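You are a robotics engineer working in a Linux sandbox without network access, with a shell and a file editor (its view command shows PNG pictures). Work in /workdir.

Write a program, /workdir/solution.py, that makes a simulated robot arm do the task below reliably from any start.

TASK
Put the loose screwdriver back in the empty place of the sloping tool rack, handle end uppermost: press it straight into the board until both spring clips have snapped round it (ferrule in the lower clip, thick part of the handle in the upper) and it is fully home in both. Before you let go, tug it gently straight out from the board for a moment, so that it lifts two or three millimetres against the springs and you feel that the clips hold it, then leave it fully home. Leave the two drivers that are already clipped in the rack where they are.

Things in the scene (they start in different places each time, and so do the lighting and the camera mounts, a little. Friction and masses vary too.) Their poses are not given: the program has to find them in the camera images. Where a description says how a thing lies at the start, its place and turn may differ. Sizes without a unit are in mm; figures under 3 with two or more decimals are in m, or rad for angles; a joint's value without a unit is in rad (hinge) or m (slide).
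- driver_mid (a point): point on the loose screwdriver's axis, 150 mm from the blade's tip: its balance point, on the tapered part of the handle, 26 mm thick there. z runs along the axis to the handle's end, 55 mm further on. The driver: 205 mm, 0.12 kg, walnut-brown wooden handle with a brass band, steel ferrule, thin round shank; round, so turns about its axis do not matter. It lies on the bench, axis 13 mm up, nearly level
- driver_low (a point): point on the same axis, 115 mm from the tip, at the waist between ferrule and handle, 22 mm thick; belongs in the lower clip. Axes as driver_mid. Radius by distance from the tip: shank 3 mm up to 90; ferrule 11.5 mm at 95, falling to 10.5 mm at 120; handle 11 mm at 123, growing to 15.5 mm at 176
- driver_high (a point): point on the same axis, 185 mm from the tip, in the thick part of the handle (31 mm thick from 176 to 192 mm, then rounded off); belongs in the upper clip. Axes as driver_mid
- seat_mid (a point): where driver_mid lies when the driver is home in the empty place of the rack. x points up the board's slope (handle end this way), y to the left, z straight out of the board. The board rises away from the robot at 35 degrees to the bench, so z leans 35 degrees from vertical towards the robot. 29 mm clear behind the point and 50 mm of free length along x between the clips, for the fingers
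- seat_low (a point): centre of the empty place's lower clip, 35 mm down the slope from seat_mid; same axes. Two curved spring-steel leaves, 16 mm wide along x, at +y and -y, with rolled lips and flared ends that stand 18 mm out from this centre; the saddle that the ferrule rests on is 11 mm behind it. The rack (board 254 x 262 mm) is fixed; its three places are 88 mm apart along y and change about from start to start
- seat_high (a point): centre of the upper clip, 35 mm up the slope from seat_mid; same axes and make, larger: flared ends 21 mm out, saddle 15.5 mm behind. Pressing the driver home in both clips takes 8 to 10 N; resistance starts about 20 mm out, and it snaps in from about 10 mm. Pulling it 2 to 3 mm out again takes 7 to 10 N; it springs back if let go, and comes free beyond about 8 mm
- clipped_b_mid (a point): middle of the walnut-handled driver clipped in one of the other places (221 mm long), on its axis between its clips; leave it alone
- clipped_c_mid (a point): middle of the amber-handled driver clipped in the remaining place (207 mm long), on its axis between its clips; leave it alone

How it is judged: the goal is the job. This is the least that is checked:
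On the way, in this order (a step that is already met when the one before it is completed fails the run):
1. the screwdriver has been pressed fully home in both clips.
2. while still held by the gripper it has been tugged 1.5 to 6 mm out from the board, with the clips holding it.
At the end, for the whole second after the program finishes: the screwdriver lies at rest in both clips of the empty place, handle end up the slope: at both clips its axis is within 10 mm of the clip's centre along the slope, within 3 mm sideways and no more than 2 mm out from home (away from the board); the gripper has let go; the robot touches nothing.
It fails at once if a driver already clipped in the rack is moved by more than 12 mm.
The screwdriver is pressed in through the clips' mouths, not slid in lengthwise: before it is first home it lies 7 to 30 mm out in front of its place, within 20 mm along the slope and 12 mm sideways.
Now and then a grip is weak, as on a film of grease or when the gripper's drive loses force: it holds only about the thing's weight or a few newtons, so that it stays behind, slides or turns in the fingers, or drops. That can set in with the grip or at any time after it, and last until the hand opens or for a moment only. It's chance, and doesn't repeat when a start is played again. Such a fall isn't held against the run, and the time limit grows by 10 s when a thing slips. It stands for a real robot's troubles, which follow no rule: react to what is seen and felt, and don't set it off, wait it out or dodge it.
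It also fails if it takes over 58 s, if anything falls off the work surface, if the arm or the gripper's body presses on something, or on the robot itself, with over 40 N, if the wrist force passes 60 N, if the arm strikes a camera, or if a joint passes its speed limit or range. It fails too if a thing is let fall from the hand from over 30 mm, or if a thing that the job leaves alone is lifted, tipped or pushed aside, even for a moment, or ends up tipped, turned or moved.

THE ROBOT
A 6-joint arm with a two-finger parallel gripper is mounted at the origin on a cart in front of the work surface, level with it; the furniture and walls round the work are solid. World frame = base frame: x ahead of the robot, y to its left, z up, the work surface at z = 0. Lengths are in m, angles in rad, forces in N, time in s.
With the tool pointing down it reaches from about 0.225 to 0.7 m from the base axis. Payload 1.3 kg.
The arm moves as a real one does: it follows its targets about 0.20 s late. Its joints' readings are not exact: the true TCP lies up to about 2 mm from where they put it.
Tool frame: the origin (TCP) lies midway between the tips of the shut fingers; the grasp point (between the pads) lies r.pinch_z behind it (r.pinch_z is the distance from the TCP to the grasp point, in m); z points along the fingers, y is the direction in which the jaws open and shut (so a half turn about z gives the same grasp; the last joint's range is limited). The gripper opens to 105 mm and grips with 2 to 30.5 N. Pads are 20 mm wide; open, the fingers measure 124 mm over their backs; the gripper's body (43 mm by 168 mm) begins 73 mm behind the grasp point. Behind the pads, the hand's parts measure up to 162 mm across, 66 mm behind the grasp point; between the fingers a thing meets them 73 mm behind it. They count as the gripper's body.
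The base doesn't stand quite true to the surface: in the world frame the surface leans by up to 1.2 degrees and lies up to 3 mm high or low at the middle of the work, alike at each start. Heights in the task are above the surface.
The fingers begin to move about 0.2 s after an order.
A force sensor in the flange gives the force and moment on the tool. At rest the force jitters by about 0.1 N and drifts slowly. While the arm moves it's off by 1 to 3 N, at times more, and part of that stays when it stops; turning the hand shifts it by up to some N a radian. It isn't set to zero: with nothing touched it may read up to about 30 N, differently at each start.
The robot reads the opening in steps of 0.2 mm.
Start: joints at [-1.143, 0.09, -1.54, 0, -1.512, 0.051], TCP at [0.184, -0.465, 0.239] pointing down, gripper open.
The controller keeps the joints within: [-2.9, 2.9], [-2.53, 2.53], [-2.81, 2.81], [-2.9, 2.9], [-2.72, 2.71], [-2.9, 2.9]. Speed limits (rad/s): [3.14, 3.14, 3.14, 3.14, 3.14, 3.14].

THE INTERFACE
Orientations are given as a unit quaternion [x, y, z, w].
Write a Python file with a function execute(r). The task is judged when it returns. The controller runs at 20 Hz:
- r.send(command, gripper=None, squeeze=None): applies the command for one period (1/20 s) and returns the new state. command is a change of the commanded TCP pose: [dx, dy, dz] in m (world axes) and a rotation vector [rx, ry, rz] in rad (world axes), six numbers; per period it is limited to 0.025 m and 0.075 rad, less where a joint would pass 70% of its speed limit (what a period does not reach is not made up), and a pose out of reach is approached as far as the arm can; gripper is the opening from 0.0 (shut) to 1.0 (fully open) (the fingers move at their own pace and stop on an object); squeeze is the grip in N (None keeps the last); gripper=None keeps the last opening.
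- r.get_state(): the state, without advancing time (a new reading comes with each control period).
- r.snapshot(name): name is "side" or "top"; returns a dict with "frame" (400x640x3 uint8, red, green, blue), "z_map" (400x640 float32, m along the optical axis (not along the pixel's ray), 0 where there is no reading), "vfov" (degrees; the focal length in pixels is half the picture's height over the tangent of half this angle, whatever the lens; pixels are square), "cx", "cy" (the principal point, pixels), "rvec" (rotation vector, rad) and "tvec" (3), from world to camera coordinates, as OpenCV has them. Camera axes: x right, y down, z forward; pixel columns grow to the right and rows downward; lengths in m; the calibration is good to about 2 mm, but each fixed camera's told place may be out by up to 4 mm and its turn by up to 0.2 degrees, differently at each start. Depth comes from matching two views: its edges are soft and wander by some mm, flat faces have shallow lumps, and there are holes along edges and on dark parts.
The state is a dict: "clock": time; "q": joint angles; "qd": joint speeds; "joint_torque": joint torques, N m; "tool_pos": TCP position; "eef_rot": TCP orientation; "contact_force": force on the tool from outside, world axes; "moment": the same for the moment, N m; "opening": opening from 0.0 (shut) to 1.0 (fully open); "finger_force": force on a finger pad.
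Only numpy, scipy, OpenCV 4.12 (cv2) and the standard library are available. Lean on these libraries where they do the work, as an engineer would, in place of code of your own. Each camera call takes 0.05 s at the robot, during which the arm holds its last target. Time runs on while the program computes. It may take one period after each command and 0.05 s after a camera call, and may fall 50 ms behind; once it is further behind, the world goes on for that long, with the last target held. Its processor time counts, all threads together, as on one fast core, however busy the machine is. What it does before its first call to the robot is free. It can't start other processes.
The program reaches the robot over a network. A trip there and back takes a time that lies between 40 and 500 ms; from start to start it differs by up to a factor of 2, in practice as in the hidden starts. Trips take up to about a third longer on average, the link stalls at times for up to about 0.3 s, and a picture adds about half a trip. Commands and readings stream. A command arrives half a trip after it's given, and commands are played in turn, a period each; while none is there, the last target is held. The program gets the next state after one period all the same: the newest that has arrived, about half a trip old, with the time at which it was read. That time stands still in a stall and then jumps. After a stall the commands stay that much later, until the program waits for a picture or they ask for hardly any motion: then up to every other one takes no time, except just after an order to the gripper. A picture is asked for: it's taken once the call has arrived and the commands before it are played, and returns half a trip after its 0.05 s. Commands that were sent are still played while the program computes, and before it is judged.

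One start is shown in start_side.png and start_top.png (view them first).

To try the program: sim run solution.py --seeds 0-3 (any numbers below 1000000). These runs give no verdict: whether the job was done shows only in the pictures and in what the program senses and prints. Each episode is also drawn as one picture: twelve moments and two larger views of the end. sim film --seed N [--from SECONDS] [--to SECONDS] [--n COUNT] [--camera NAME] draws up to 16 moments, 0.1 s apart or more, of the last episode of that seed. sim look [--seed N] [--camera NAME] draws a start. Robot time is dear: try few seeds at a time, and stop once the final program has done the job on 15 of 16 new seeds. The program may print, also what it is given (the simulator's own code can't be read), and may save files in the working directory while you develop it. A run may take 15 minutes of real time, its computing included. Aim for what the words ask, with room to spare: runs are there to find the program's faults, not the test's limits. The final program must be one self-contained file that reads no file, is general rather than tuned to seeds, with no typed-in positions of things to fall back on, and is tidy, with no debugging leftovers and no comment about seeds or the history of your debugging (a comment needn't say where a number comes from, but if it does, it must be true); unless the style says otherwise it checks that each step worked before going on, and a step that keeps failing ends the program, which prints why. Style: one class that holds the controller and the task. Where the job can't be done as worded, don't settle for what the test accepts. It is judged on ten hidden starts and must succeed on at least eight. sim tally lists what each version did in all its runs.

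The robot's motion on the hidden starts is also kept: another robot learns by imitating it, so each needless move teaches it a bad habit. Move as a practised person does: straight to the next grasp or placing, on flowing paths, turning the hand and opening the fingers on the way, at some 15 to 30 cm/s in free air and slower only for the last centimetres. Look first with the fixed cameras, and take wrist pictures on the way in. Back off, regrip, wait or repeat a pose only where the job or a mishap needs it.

View /workdir/start_side.png

View /workdir/start_top.png

```bash
cd /workdir; ls -la; sim --help; sim run --help; sim film --help; sim look --help; nproc; python3 -c "import matplotlib; print(1)"
```

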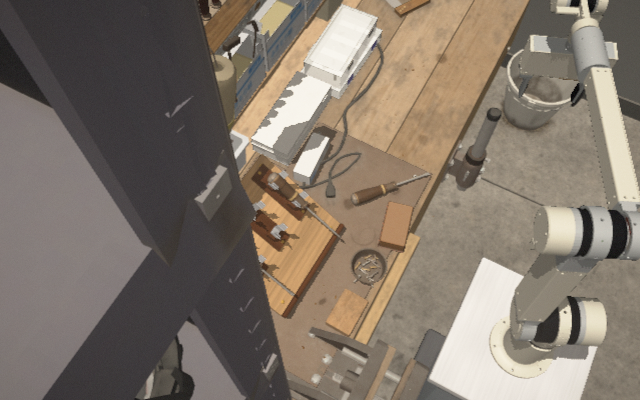

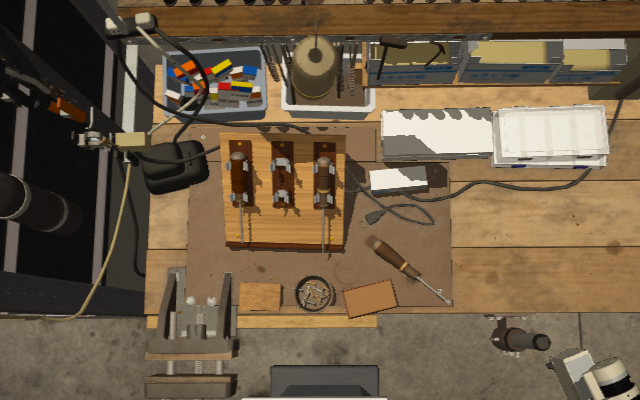

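```text
total 736
drwxr-xr-x  3 agent agent   4096 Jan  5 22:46 .
drwxr-xr-x 23 root  root    4096 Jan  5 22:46 ..
drwxr-xr-x  2 agent agent   4096 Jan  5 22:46 pics
-rw-r--r--  1 agent agent 398975 Jan  1  1970 start_side.png
-rw-r--r--  1 agent agent 338230 Jan  1  1970 start_top.png
usage: sim [-h] {run,look,film,tally} ...

positional arguments:
  {run,look,film,tally}

options:
  -h, --help            show this help message and exit
usage: sim run [-h] [--seeds SEEDS] [--film] program

positional arguments:
  program

options:
  -h, --help     show this help message and exit
  --seeds SEEDS
  --film
usage: sim film [-h] [--seed SEED] [--from START] [--to STOP] [--n N]
                [--camera CAMERA]

options:
  -h, --help       show this help message and exit
  --seed SEED
  --from START
  --to STOP
  --n N
  --camera CAMERA
usage: sim look [-h] [--seed SEED] [--camera CAMERA]

options:
  -h, --help       show this help message and exit
  --seed SEED
  --camera CAMERA
4
Traceback (most recent call last):
  File "<string>", line 1, in <module>
    import matplotlib; print(1)
    ^^^^^^^^^^^^^^^^^
ModuleNotFoundError: No module named 'matplotlib'
```

```bash
cd /workdir; mkdir -p data; cat > grab.py <<'E'
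import numpy as np, pickle, time, os
def execute(r):
    s=r.get_state()
    d={'state':s,'top':[r.snapshot('top') for _ in range(3)],'side':[r.snapshot('side') for _ in range(2)]}
    print(s, r.pinch_z, [a for a in dir(r) if not a.startswith('_')], r.get_state()['clock'])
    t=d['top'][0]
    print({k:v for k,v in t.items() if k not in('frame','z_map')})
    name='data/g_%.5f.pkl'%abs(t['tvec'][0])
    print(name)
    pickle.dump(d,open(name,'wb'))
E
sim run grab.py --seeds 0-9; ls data pics
```

```text
seed 0: ran (2.47 s)
  peaks (forces smoothed over 0.04 s; joint_speed as a share of its limit): {'wrist_N': 0.02, 'joint_speed': 0.0}
  printed:
    {'clock': 0.0, 'q': array([-1.14349534e+00,  9.09337276e-02, -1.54188528e+00,  1.19348771e-04,
           -1.51150605e+00,  5.04971431e-02]), 'qd': array([ 0.00141952, -0.0008311 , -0.00255104, -0.00117101, -0.00178353,
            0.00024441]), 'joint_torque': array([ -0.03331381, -11.42887692,   8.28723696,  -0.39406518,
             0.01188093,   0.02060365]), 'tool_pos': array([ 0.1837338 , -0.46429187,  0.23720452]), 'eef_rot': array([ 8.27025132e-01, -5.62163287e-01, -1.13625855e-03, -7.60903835e-04]), 'contact_force': array([  5.59993058,  10.53540877, -17.63228663]), 'moment': array([ 0.34213661, -0.0226251 ,  0.09590975]), 'finger_force': 0.0, 'opening': 0.9993432324386066} 0.0115 ['Unreachable', 'get_state', 'pinch_z', 'send', 'snapshot'] 1.1083
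    {'vfov': 34.85053536187895, 'cx': 332.85488070542374, 'cy': 214.46192608390143, 'rvec': array([ 2.13095697, -2.12519433,  0.15851378]), 'tvec': array([-0.04383347,  0.55038022,  1.34800157])}
    data/g_0.04383.pkl
seed 1: ran (2.53 s)
  peaks (forces smoothed over 0.04 s; joint_speed as a share of its limit): {'wrist_N': 0.02, 'joint_speed': 0.0}
  printed:
    {'clock': 0.0, 'q': array([-1.14349398e+00,  9.09349728e-02, -1.54188717e+00,  1.17996308e-04,
           -1.51150567e+00,  5.05007370e-02]), 'qd': array([-0.00039055,  0.00044487, -0.00216499, -0.00019057,  0.00325333,
            0.0025283 ]), 'joint_torque': array([ -0.02213546, -11.49647233,   8.31274984,  -0.38640992,
             0.06884331,   0.04798755]), 'tool_pos': array([ 0.18373389, -0.46429136,  0.23720305]), 'eef_rot': array([ 8.27024525e-01, -5.62164177e-01, -1.13778863e-03, -7.61040546e-04]), 'contact_force': array([  1.50600066, -10.20602951,  -4.55110303]), 'moment': array([0.03012961, 0.00322728, 0.01392133]), 'finger_force': 0.0, 'opening': 0.9993432324386066} 0.0115 ['Unreachable', 'get_state', 'pinch_z', 'send', 'snapshot'] 1.1667
    {'vfov': 34.85053536187895, 'cx': 332.85488070542374, 'cy': 214.46192608390143, 'rvec': array([ 2.12187235, -2.16499569,  0.13777625]), 'tvec': array([-0.05189714,  0.51988792,  1.35765227])}
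    data/g_0.05190.pkl
seed 2: ran (2.74 s)
  peaks (forces smoothed over 0.04 s; joint_speed as a share of its limit): {'wrist_N': 0.02, 'joint_speed': 0.0}
  printed:
    {'clock': 0.0, 'q': array([-1.14349215e+00,  9.09350193e-02, -1.54188630e+00,  1.19222066e-04,
           -1.51150715e+00,  5.05018271e-02]), 'qd': array([-0.00071696, -0.00118937,  0.00173471,  0.00086277,  0.00198502,
           -0.00168025]), 'joint_torque': array([ -0.03312863, -11.54191072,   8.28522249,  -0.3950928 ,
             0.01655831,  -0.03714725]), 'tool_pos': array([ 0.183735  , -0.46429074,  0.2372034 ]), 'eef_rot': array([ 8.27024711e-01, -5.62163902e-01, -1.13774985e-03, -7.61730672e-04]), 'contact_force': array([ -0.42072768,  -3.75567912, -15.1747487 ]), 'moment': array([ 0.09320645, -0.22616093,  0.05444306]), 'finger_force': 0.0, 'opening': 0.9993432324386066} 0.0115 ['Unreachable', 'get_state', 'pinch_z', 'send', 'snapshot'] 1.3583
    {'vfov': 34.85053536187895, 'cx': 332.85488070542374, 'cy': 214.46192608390143, 'rvec': array([ 2.09500026, -2.16061327,  0.14527677]), 'tvec': array([-0.03821985,  0.53544915,  1.37668621])}
    data/g_0.03822.pkl
seed 3: ran (2.45 s)
  peaks (forces smoothed over 0.04 s; joint_speed as a share of its limit): {'wrist_N': 0.02, 'joint_speed': 0.0}
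  printed:
    {'clock': 0.0, 'q': array([-1.14349347e+00,  9.09347748e-02, -1.54188766e+00,  1.19067656e-04,
           -1.51150384e+00,  5.05000211e-02]), 'qd': array([-0.00114803,  0.00129127,  0.00035665,  0.00138382, -0.00011809,
           -0.00106557]), 'joint_torque': array([-7.62725051e-02, -1.16182517e+01,  8.27360944e+00, -3.37261123e-01,
            4.08832102e-02, -7.40781661e-03]), 'tool_pos': array([ 0.18373456, -0.46429147,  0.23720289]), 'eef_rot': array([ 8.27024852e-01, -5.62163697e-01, -1.13685135e-03, -7.61096405e-04]), 'contact_force': array([5.02212053, 0.09705208, 0.69800911]), 'moment': array([-0.01014125, -0.06432538,  0.04526265]), 'finger_force': 0.0, 'opening': 0.9993432324386066} 0.0115 ['Unreachable', 'get_state', 'pinch_z', 'send', 'snapshot'] 1.0833
    {'vfov': 34.85053536187895, 'cx': 332.85488070542374, 'cy': 214.46192608390143, 'rvec': array([ 2.11909788, -2.14951063,  0.13280762]), 'tvec': array([-0.04550221,  0.53268344,  1.37620495])}
    data/g_0.04550.pkl
seed 4: ran (3.15 s)
  peaks (forces smoothed over 0.04 s; joint_speed as a share of its limit): {'wrist_N': 0.02, 'joint_speed': 0.0}
  printed:
    {'clock': 0.0, 'q': array([-1.14349366e+00,  9.09350300e-02, -1.54188668e+00,  1.20157133e-04,
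           -1.51150539e+00,  5.04999285e-02]), 'qd': array([-0.00017547,  0.00060328, -0.00067432, -0.00125   , -0.00080911,
            0.00086705]), 'joint_torque': array([ -0.04211839, -11.58190633,   8.27337855,  -0.37465086,
            -0.02954163,  -0.02822372]), 'tool_pos': array([ 0.1837347 , -0.46429126,  0.23720318]), 'eef_rot': array([ 8.27024806e-01, -5.62163764e-01, -1.13692195e-03, -7.61776015e-04]), 'contact_force': array([-12.6318922 ,  -1.16316226,  -3.75965097]), 'moment': array([-0.05827311,  0.34568395,  0.10053696]), 'finger_force': 0.0, 'opening': 0.9993432324386066} 0.0115 ['Unreachable', 'get_state', 'pinch_z', 'send', 'snapshot'] 1.75
    {'vfov': 34.85053536187895, 'cx': 332.85488070542374, 'cy': 214.46192608390143, 'rvec': array([ 2.09446264, -2.1636295 ,  0.16514251]), 'tvec': array([-0.04753641,  0.55769464,  1.34054179])}
    data/g_0.04754.pkl
seed 5: ran (2.58 s)
  peaks (forces smoothed over 0.04 s; joint_speed as a share of its limit): {'wrist_N': 0.02, 'joint_speed': 0.0}
  printed:
    {'clock': 0.0, 'q': array([-1.14349337e+00,  9.09335893e-02, -1.54188704e+00,  1.16995625e-04,
           -1.51150513e+00,  5.04982212e-02]), 'qd': array([ 0.00082186,  0.00274592, -0.00120591, -0.00241785,  0.00120571,
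            0.00020326]), 'joint_torque': array([ -0.03701956, -11.67638287,   8.22174744,  -0.35089198,
            -0.04337682,   0.02398321]), 'tool_pos': array([ 0.18373399, -0.46429153,  0.23720384]), 'eef_rot': array([ 8.27025423e-01, -5.62162858e-01, -1.13716664e-03, -7.60079153e-04]), 'contact_force': array([  2.31614178, -12.35728918,  -2.45047142]), 'moment': array([-0.84978593, -0.08993087, -0.35750184]), 'finger_force': 0.0, 'opening': 0.9993432324386066} 0.0115 ['Unreachable', 'get_state', 'pinch_z', 'send', 'snapshot'] 1.2083
    {'vfov': 34.85053536187895, 'cx': 332.85488070542374, 'cy': 214.46192608390143, 'rvec': array([ 2.10345455, -2.14558618,  0.16590074]), 'tvec': array([-0.04731073,  0.54311718,  1.37148019])}
    data/g_0.04731.pkl
seed 6: ran (2.73 s)
  peaks (forces smoothed over 0.04 s; joint_speed as a share of its limit): {'wrist_N': 0.02, 'joint_speed': 0.0}
  printed:
    {'clock': 0.0, 'q': array([-1.14349546e+00,  9.09333661e-02, -1.54188709e+00,  1.18484751e-04,
           -1.51150760e+00,  5.05015926e-02]), 'qd': array([-0.00130441,  0.0022402 ,  0.00026303, -0.00145668, -0.00043957,
            0.00106232]), 'joint_torque': array([ -0.05814755, -11.58734701,   8.2818119 ,  -0.32634398,
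             0.06589155,   0.02303461]), 'tool_pos': array([ 0.18373311, -0.46429108,  0.23720388]), 'eef_rot': array([ 8.27023860e-01, -5.62165155e-01, -1.13776221e-03, -7.61310317e-04]), 'contact_force': array([-5.40546737, 14.09225088,  1.54990201]), 'moment': array([ 0.4321552 ,  0.2063919 , -0.42110981]), 'finger_force': 0.0, 'opening': 0.9993432324386066} 0.0115 ['Unreachable', 'get_state', 'pinch_z', 'send', 'snapshot'] 1.3667
    {'vfov': 34.85053536187895, 'cx': 332.85488070542374, 'cy': 214.46192608390143, 'rvec': array([ 2.15238952, -2.10711756,  0.14301037]), 'tvec': array([-0.07459607,  0.52750811,  1.37854179])}
    data/g_0.07460.pkl
seed 7: ran (3.01 s)
  peaks (forces smoothed over 0.04 s; joint_speed as a share of its limit): {'wrist_N': 0.02, 'joint_speed': 0.0}
  printed:
    {'clock': 0.0, 'q': array([-1.14349496e+00,  9.09350763e-02, -1.54188738e+00,  1.16473841e-04,
           -1.51150538e+00,  5.04986612e-02]), 'qd': array([-9.33162617e-04,  8.23345506e-05,  2.08500902e-04,  1.54097886e-04,
            2.56940843e-03, -1.26860791e-03]), 'joint_torque': array([ -0.04345689, -11.52922885,   8.24003068,  -0.277184  ,
            -0.02293975,  -0.07170264]), 'tool_pos': array([ 0.18373305, -0.46429174,  0.23720296]), 'eef_rot': array([ 8.27024858e-01, -5.62163687e-01, -1.13818698e-03, -7.60395939e-04]), 'contact_force': array([ 2.97593893, -9.88365052,  1.06735141]), 'moment': array([-0.227059  , -0.08328816, -0.10386884]), 'finger_force': 0.0, 'opening': 0.9993432324386066} 0.0115 ['Unreachable', 'get_state', 'pinch_z', 'send', 'snapshot'] 1.6083
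    {'vfov': 34.85053536187895, 'cx': 332.85488070542374, 'cy': 214.46192608390143, 'rvec': array([ 2.13214374, -2.16644472,  0.16580126]), 'tvec': array([-0.07073469,  0.52904977,  1.34937452])}
    data/g_0.07073.pkl
seed 8: ran (3.04 s)
  peaks (forces smoothed over 0.04 s; joint_speed as a share of its limit): {'wrist_N': 0.02, 'joint_speed': 0.0}
  printed:
    {'clock': 0.0, 'q': array([-1.14349390e+00,  9.09341418e-02, -1.54188951e+00,  1.19987067e-04,
           -1.51150444e+00,  5.05020175e-02]), 'qd': array([-7.94088175e-04,  8.31467722e-04,  1.94414186e-04, -4.60302305e-05,
            4.51593930e-04,  8.82977347e-04]), 'joint_torque': array([ -0.05120475, -11.62880145,   8.19713132,  -0.27874976,
            -0.03592605,  -0.01813416]), 'tool_pos': array([ 0.18373428, -0.46429075,  0.2372023 ]), 'eef_rot': array([ 8.27024155e-01, -5.62164720e-01, -1.13739139e-03, -7.61960738e-04]), 'contact_force': array([-0.27132022,  0.36463457,  8.98873629]), 'moment': array([ 0.14602386, -0.03626578,  0.00752283]), 'finger_force': 0.0, 'opening': 0.9993432324386066} 0.0115 ['Unreachable', 'get_state', 'pinch_z', 'send', 'snapshot'] 1.65
    {'vfov': 34.85053536187895, 'cx': 332.85488070542374, 'cy': 214.46192608390143, 'rvec': array([ 2.09621351, -2.15731277,  0.18019949]), 'tvec': array([-0.04947482,  0.54576913,  1.35919336])}
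    data/g_0.04947.pkl
seed 9: ran (2.65 s)
  peaks (forces smoothed over 0.04 s; joint_speed as a share of its limit): {'wrist_N': 0.02, 'joint_speed': 0.0}
  printed:
    {'clock': 0.0, 'q': array([-1.14349226e+00,  9.09330565e-02, -1.54188492e+00,  1.21647041e-04,
           -1.51150753e+00,  5.05009224e-02]), 'qd': array([-0.00175909, -0.00084492, -0.00070078, -0.00024613,  0.00084646,
           -0.00100687]), 'joint_torque': array([ -0.07608728, -11.55375058,   8.28714171,  -0.42093411,
            -0.03409144,   0.0675695 ]), 'tool_pos': array([ 0.18373569, -0.46429074,  0.23720494]), 'eef_rot': array([ 8.27024896e-01, -5.62163634e-01, -1.13585811e-03, -7.61997335e-04]), 'contact_force': array([-5.46676996, -3.64382119, -7.67210066]), 'moment': array([-0.11146882,  0.01082957,  0.07039383]), 'finger_force': 0.0, 'opening': 0.9993432324386066} 0.0115 ['Unreachable', 'get_state', 'pinch_z', 'send', 'snapshot'] 1.275
    {'vfov': 34.85053536187895, 'cx': 332.85488070542374, 'cy': 214.46192608390143, 'rvec': array([ 2.12448309, -2.10711969,  0.15243047]), 'tvec': array([-0.04343085,  0.54158726,  1.36741825])}
    data/g_0.04343.pkl
10 run
data:
g_0.03822.pkl
g_0.04343.pkl
g_0.04383.pkl
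g_0.04550.pkl
g_0.04731.pkl
g_0.04754.pkl
g_0.04947.pkl
g_0.05190.pkl
g_0.07073.pkl
g_0.07460.pkl

pics:
```

```bash
cd /workdir/data; i=0; for n in 04383 05190 03822 04550 04754 04731 07460 07073 04947 04343; do mv g_0.$n.pkl s$i.pkl; i=$((i+1)); done; cd ..
cat > v.py <<'E'
import pickle,numpy as np,cv2
T=[];S=[]
for i in range(10):
    d=pickle.load(open(f'data/s{i}.pkl','rb'))
    T.append(cv2.resize(d['top'][0]['frame'][90:340,140:500],None,fx=1.5,fy=1.5,interpolation=cv2.INTER_CUBIC))
    S.append(cv2.resize(d['side'][0]['frame'][110:360,160:520],None,fx=1.5,fy=1.5,interpolation=cv2.INTER_CUBIC))
    for c in('top','side'):
        t=d[c][0];R=cv2.Rodrigues(t['rvec'])[0];print(c,(-R.T@t['tvec']).round(3),t['vfov'],end=' ')
    print()
cv2.imwrite('pics/T.png',np.vstack([np.hstack(T[i:i+3]) for i in(0,3,6)]))
cv2.imwrite('pics/S.png',np.vstack([np.hstack(S[i:i+3]) for i in(0,3,6)]))
E
python3 v.py
```

View /workdir/pics/T.png

View /workdir/pics/S.png

```text
top [ 0.322 -0.065  1.419] 34.85053536187895 side [0.221 0.463 1.295] 36.94672396817643 
top [ 0.324 -0.076  1.416] 34.85053536187895 side [0.239 0.468 1.318] 36.94672396817643 
top [ 0.309 -0.083  1.443] 34.85053536187895 side [0.243 0.462 1.313] 36.94672396817643 
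top [ 0.324 -0.084  1.438] 34.85053536187895 side [0.221 0.459 1.309] 36.94672396817643 
top [ 0.326 -0.078  1.413] 34.85053536187895 side [0.228 0.47  1.319] 36.94672396817643 
top [ 0.3   -0.078  1.443] 34.85053536187895 side [0.251 0.458 1.303] 36.94672396817643 
top [ 0.309 -0.097  1.442] 34.85053536187895 side [0.225 0.456 1.318] 36.94672396817643 
top [ 0.326 -0.066  1.412] 34.85053536187895 side [0.223 0.443 1.288] 36.94672396817643 
top [ 0.299 -0.07   1.433] 34.85053536187895 side [0.25  0.472 1.311] 36.94672396817643 
top [ 0.296 -0.084  1.439] 34.85053536187895 side [0.24  0.443 1.302] 36.94672396817643
```

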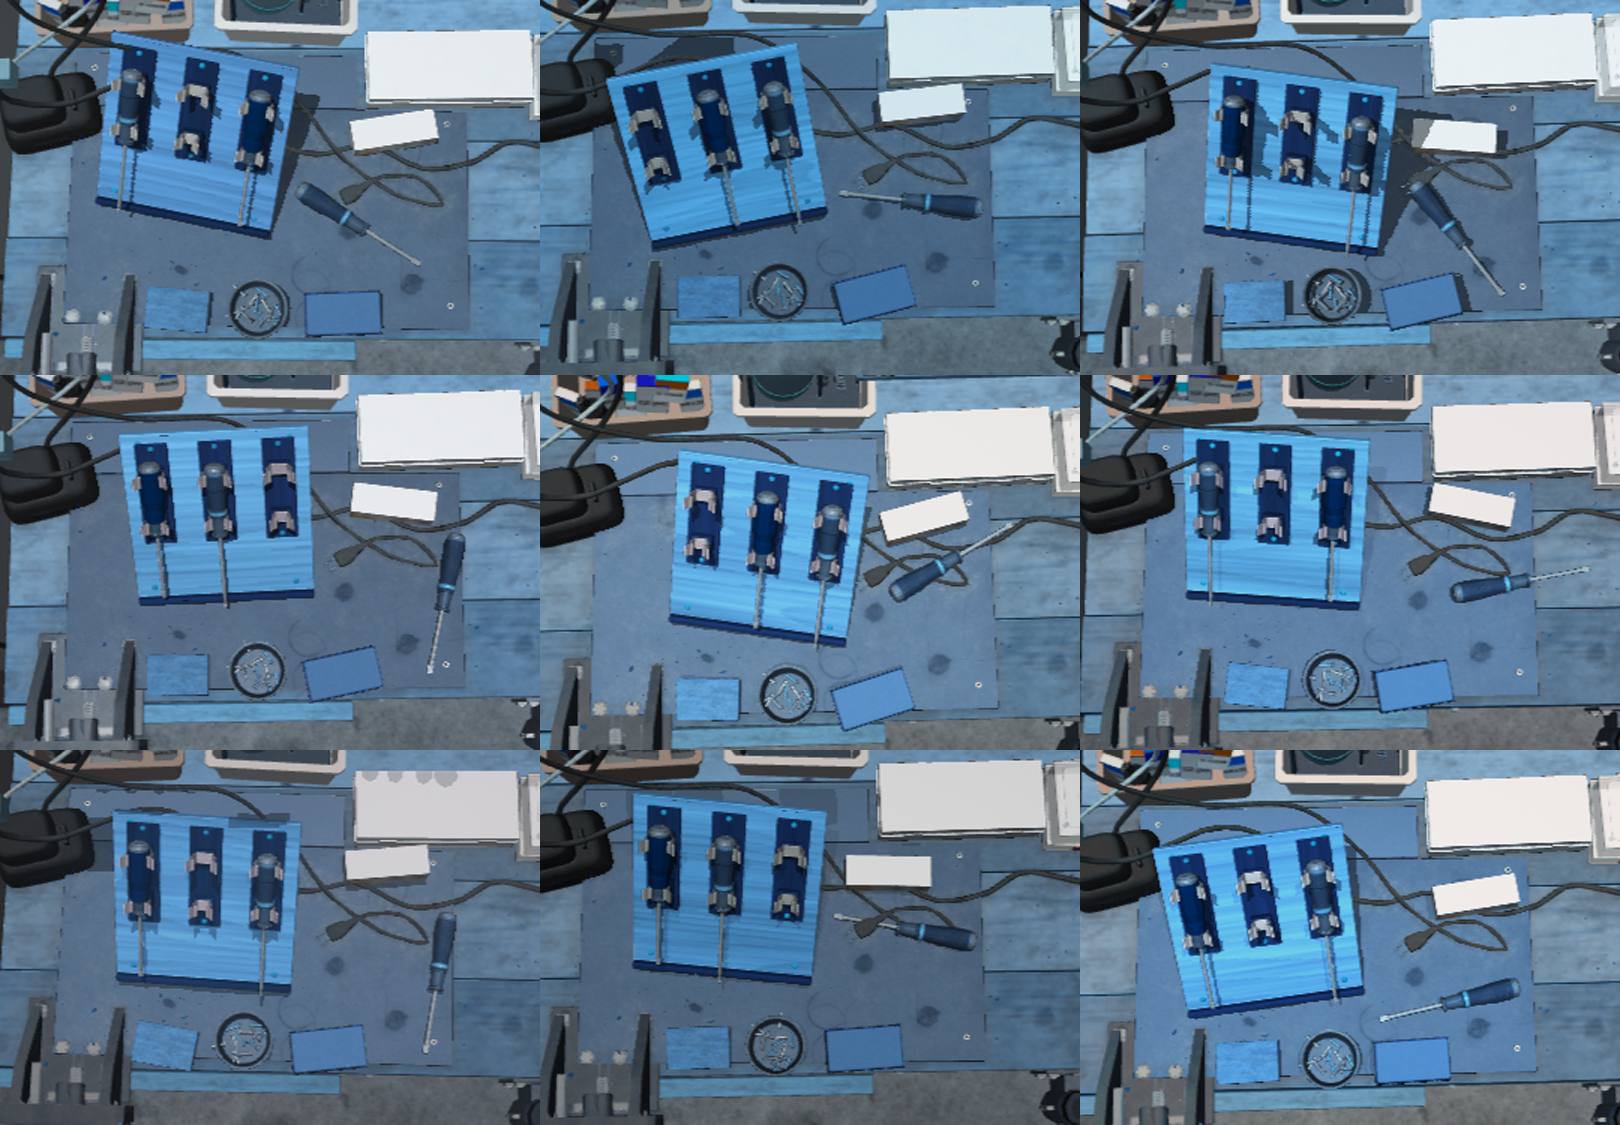

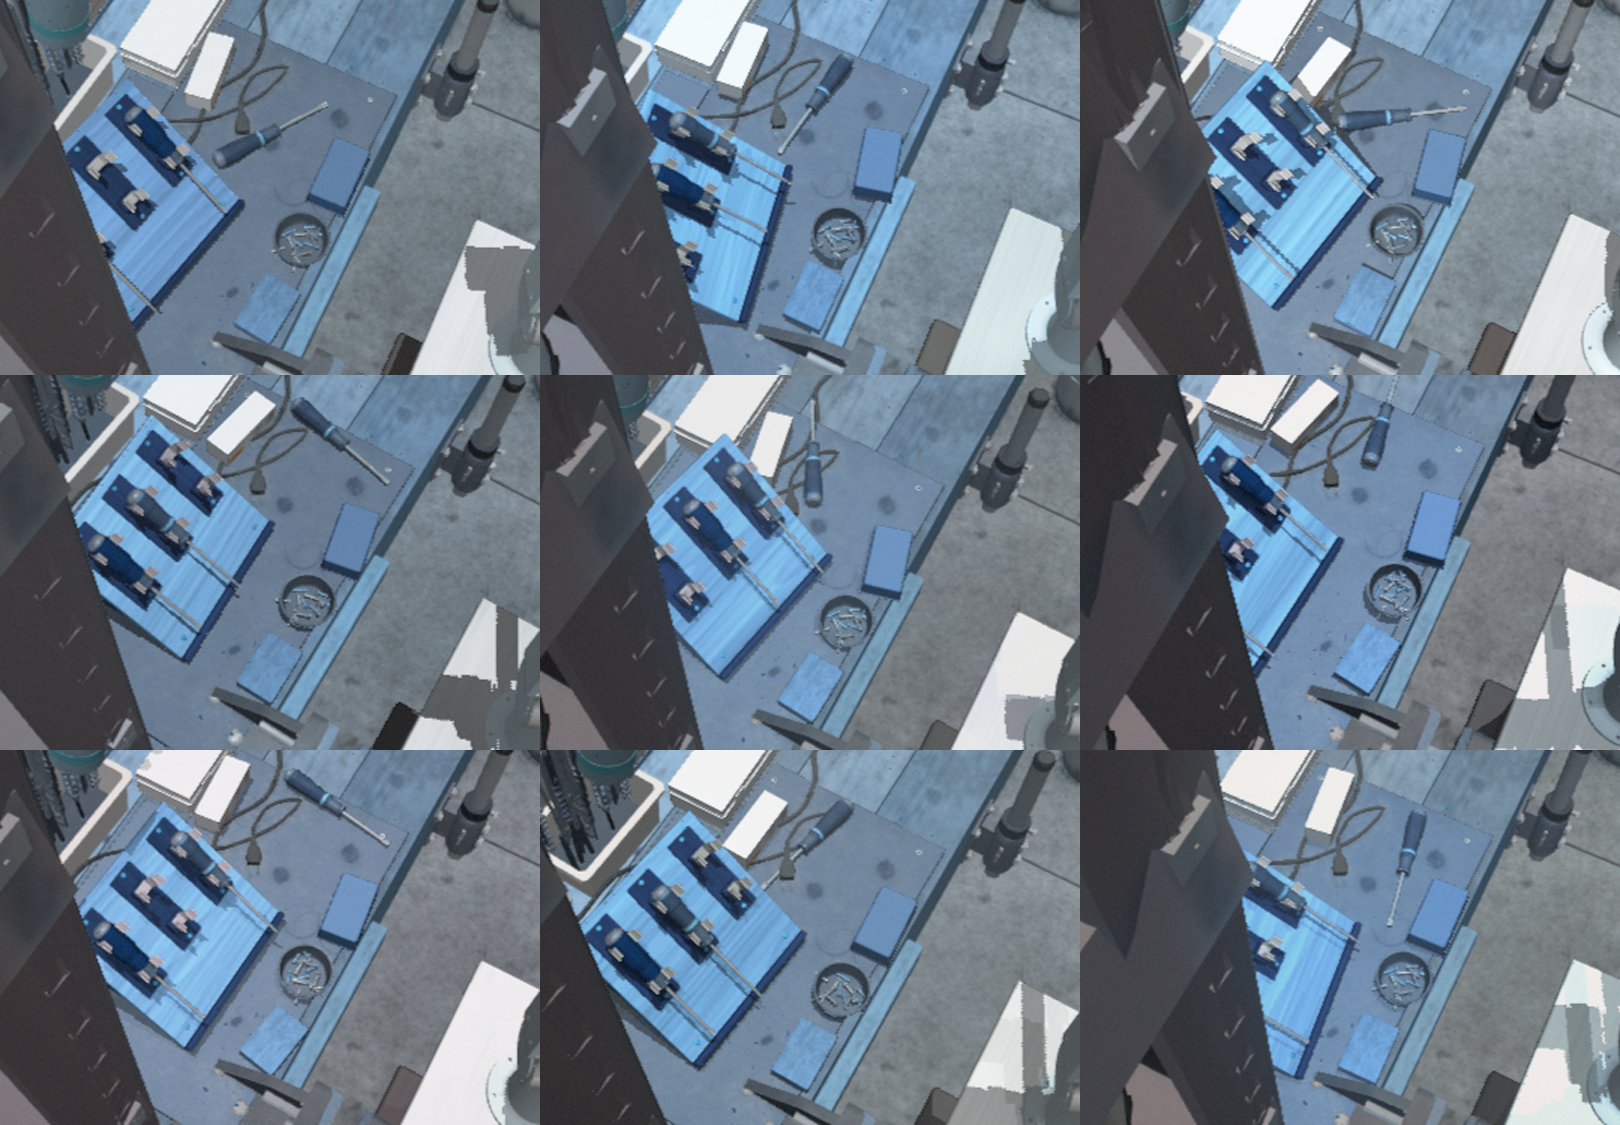

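```bash
cd /workdir; cat > v.py <<'E'
import pickle,numpy as np,cv2
def cloud(t):
    z=t['z_map'];h,w=z.shape;f=h/2/np.tan(np.radians(t['vfov'])/2)
    u,v=np.meshgrid(np.arange(w),np.arange(h))
    P=np.dstack([(u-t['cx'])/f*z,(v-t['cy'])/f*z,z]);R=cv2.Rodrigues(t['rvec'])[0]
    return (P-t['tvec'])@R
rows=[]
for i,c in((0,'top'),(7,'top'),(7,'side')):
    d=pickle.load(open(f'data/s{i}.pkl','rb'));t=d[c][0]
    P=cloud(t);sl=np.s_[100:290,190:460]
    up=lambda a:cv2.resize(a[sl],None,fx=2.3,fy=2.3,interpolation=cv2.INTER_NEAREST)
    def col(a,lo,hi):
        o=cv2.applyColorMap(np.uint8(np.clip((a-lo)/(hi-lo),0,1)*255),cv2.COLORMAP_TURBO);o[t['z_map']==0]=0;return o
    rows.append(np.hstack([up(t['frame'][...,::-1]),up(col(P[...,2],-.015,.04)),up(col(P[...,2],0,.25))]))
    dz=d[c][1]['z_map']-t['z_map'];m=(d[c][1]['z_map']>0)&(t['z_map']>0);print(np.median(abs(dz[sl][m[sl]])), np.std(d[c][1]['frame'].astype(float)-t['frame']))
cv2.imwrite('pics/T.png',np.vstack(rows))
E
python3 v.py
```

View /workdir/pics/T.png

```text
0.003251195 0.7438639799530491
0.0032298565 0.8008998066444613
0.0034355521 2.143323308506961
```

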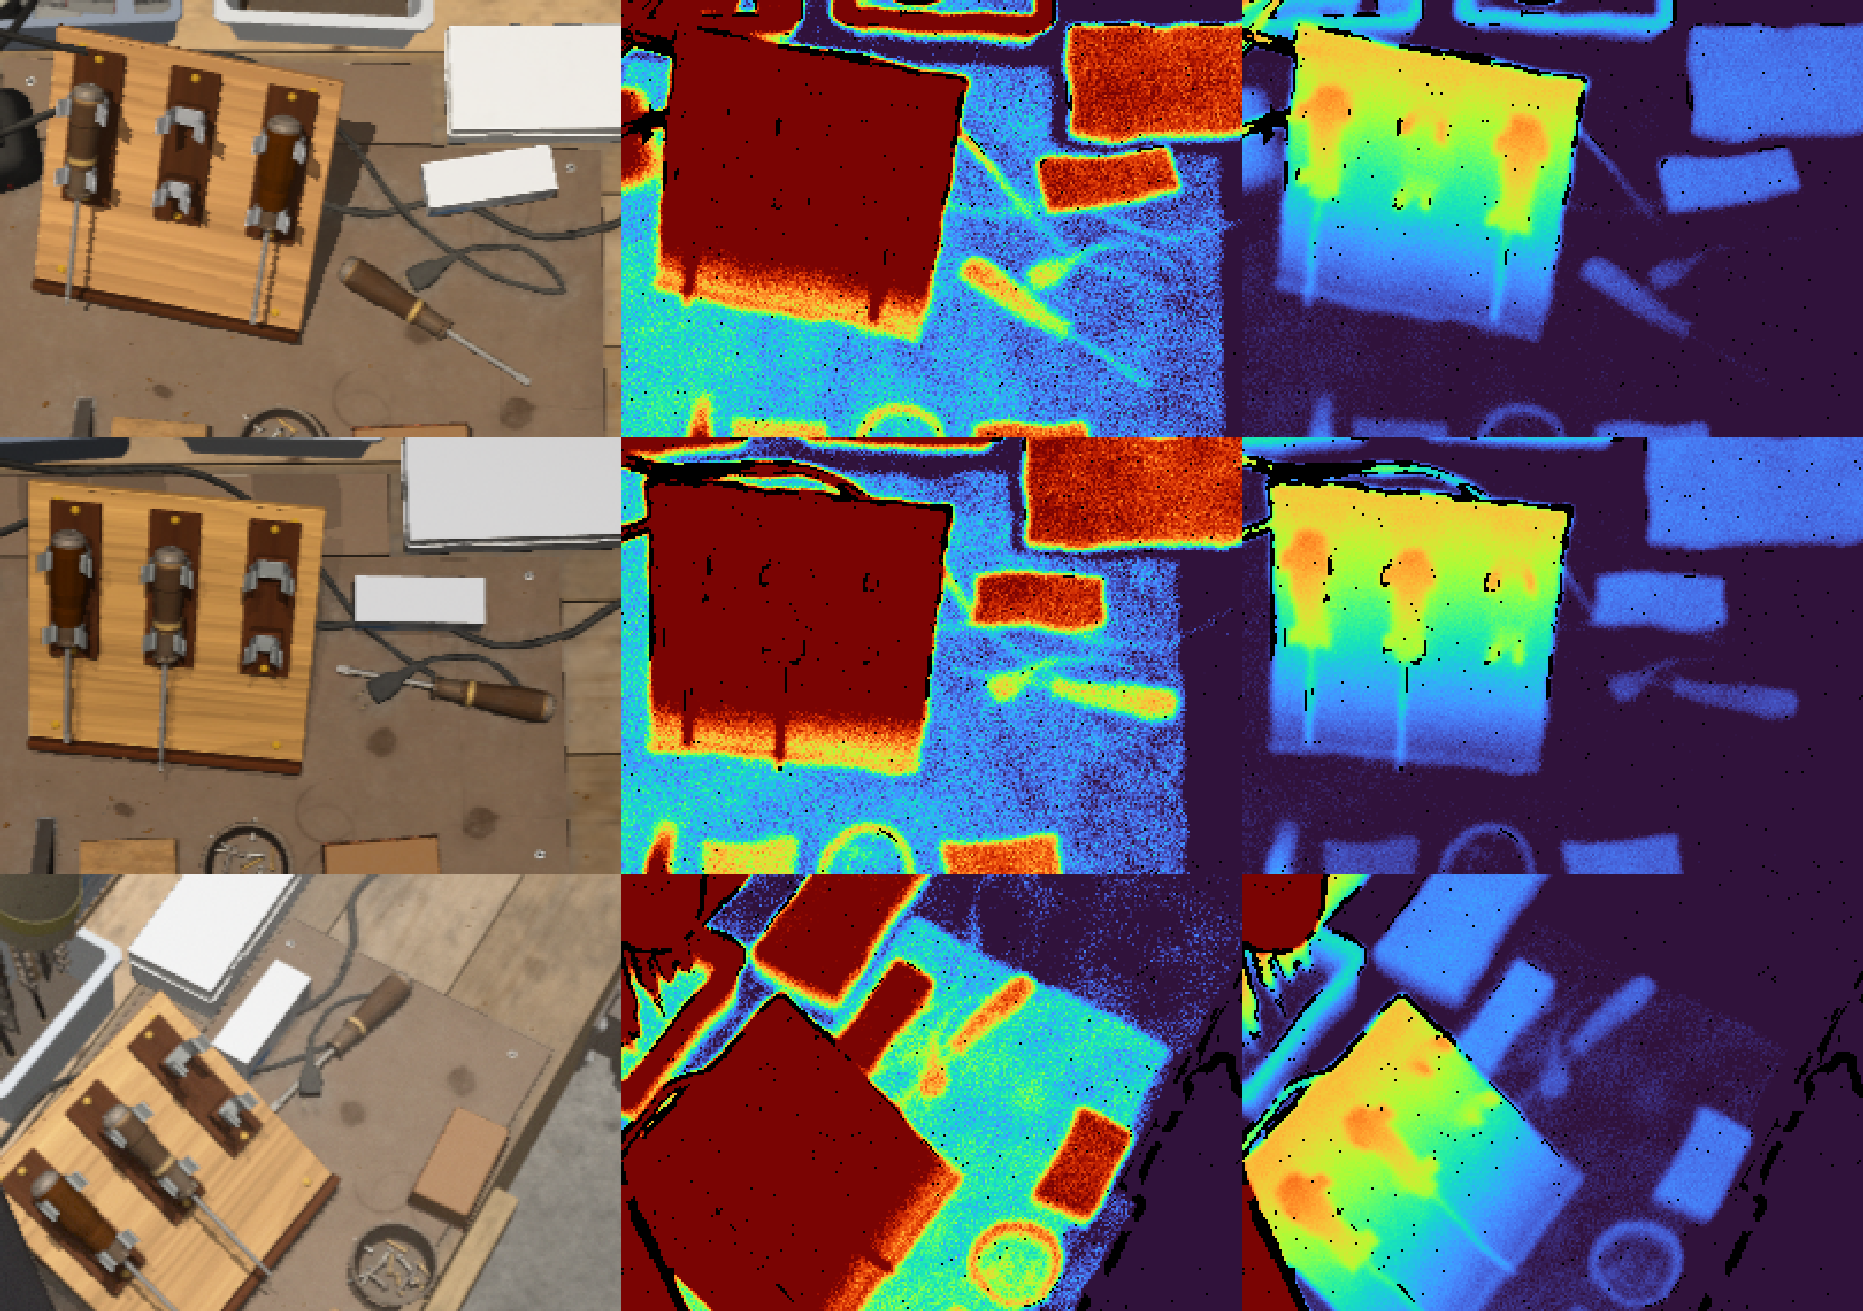

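```bash
cd /workdir; cat > c.py <<'E'
import pickle,numpy as np,cv2
from scipy import ndimage as ndi
class Cam:
    def __init__(s,t):
        s.t=t;z=t['z_map'];h,w=z.shape;s.f=h/2/np.tan(np.radians(t['vfov'])/2)
        u,v=np.meshgrid(np.arange(w),np.arange(h));s.R=cv2.Rodrigues(t['rvec'])[0]
        s.P=(np.dstack([(u-t['cx'])/s.f*z,(v-t['cy'])/s.f*z,z])-t['tvec'])@s.R;s.ok=z>0;s.rgb=t['frame'];s.o=-s.R.T@t['tvec']
    def proj(s,X):
        c=X@s.R.T+s.t['tvec'];return (c[...,:2]/c[...,2:]*s.f+[s.t['cx'],s.t['cy']]).astype(np.float32)
    def samp(s,X): return cv2.remap(s.rgb,s.proj(X),None,cv2.INTER_CUBIC)
def load(i): return pickle.load(open(f'data/s{i}.pkl','rb'))
def plane(P):
    k=np.ones(len(P),bool)
    for th in(.02,.01,.007,.006,.006):
        c=P[k].mean(0);n=np.linalg.eigh(np.cov(P[k].T))[1][:,0];n*=np.sign(n[2]);k=abs((P-c)@n)<th
    return c,n,k
E
cat > v.py <<'E'
from c import *
rows=[];rows2=[]
for i in range(10):
    d=load(i);c=Cam(d['top'][0]);s=Cam(d['side'][0])
    out=[]
    for k in(c,s):
        hsv=cv2.cvtColor(k.rgb,cv2.COLOR_RGB2HSV);P=k.P
        m=k.ok&(P[...,2]>.035)&(P[...,2]<.2)&(P[...,0]>.3)&(P[...,0]<.72)&(abs(P[...,1])<.3)&(hsv[...,1]>100)&(hsv[...,2]>130)
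        l,n=ndi.label(m);m=l==np.argmax(np.bincount(l.ravel())[1:])+1
        out.append(plane(P[m]))
    (o,n,_),(o2,n2,_)=out
    print(i,o.round(3),[(np.degrees(np.arccos(a[2])).round(2),np.degrees(np.arctan2(-a[1],-a[0])).round(2)) for a in(n,n2)],((o2-o)@n*1e3).round(1))
    y=np.cross(n,[0,0,1.]);y/=np.linalg.norm(y);y*=np.sign(y[1]);x=np.cross(y,n)
    a,b=np.meshgrid(np.arange(.17,-.15,-.0007),np.arange(.15,-.15,-.0007),indexing='ij')
    X=o+a[...,None]*x+b[...,None]*y
    L=(c.P-o)@n;L[~c.ok]=0
    H=cv2.remap(L.astype(np.float32),c.proj(X),None,cv2.INTER_LINEAR)
    rows.append(np.vstack([c.samp(X)[...,::-1],s.samp(X)[...,::-1],cv2.applyColorMap(np.uint8(np.clip((H+.005)/.06,0,1)*255),cv2.COLORMAP_TURBO)]))
cv2.imwrite('pics/T.png',np.hstack([rows[i] for i in(0,1,2,3)]))
E
python3 v.py
```

View /workdir/pics/T.png

```text
0 [0.615 0.076 0.091] [(np.float64(34.71), np.float64(-9.78)), (np.float64(34.42), np.float64(-8.91))] 0.2
1 [0.577 0.096 0.096] [(np.float64(34.72), np.float64(11.96)), (np.float64(36.2), np.float64(12.19))] -1.0
2 [0.571 0.058 0.096] [(np.float64(34.59), np.float64(-7.73)), (np.float64(34.74), np.float64(-7.32))] -2.4
3 [0.595 0.042 0.097] [(np.float64(34.6), np.float64(3.16)), (np.float64(34.62), np.float64(2.86))] -1.7
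4 [0.576 0.025 0.095] [(np.float64(34.74), np.float64(-8.26)), (np.float64(34.37), np.float64(-8.16))] -5.3
5 [0.609 0.068 0.097] [(np.float64(34.8), np.float64(-4.44)), (np.float64(35.38), np.float64(-1.68))] 4.6
6 [0.573 0.058 0.095] [(np.float64(34.78), np.float64(-2.27)), (np.float64(34.93), np.float64(0.18))] 2.2
7 [0.595 0.062 0.095] [(np.float64(35.15), np.float64(-3.92)), (np.float64(34.85), np.float64(-4.93))] 9.3
8 [0.566 0.087 0.095] [(np.float64(34.87), np.float64(7.68)), (np.float64(34.78), np.float64(7.43))] 1.7
9 [0.575 0.046 0.093] [(np.float64(35.21), np.float64(7.21)), (np.float64(34.67), np.float64(8.41))] 0.3
```

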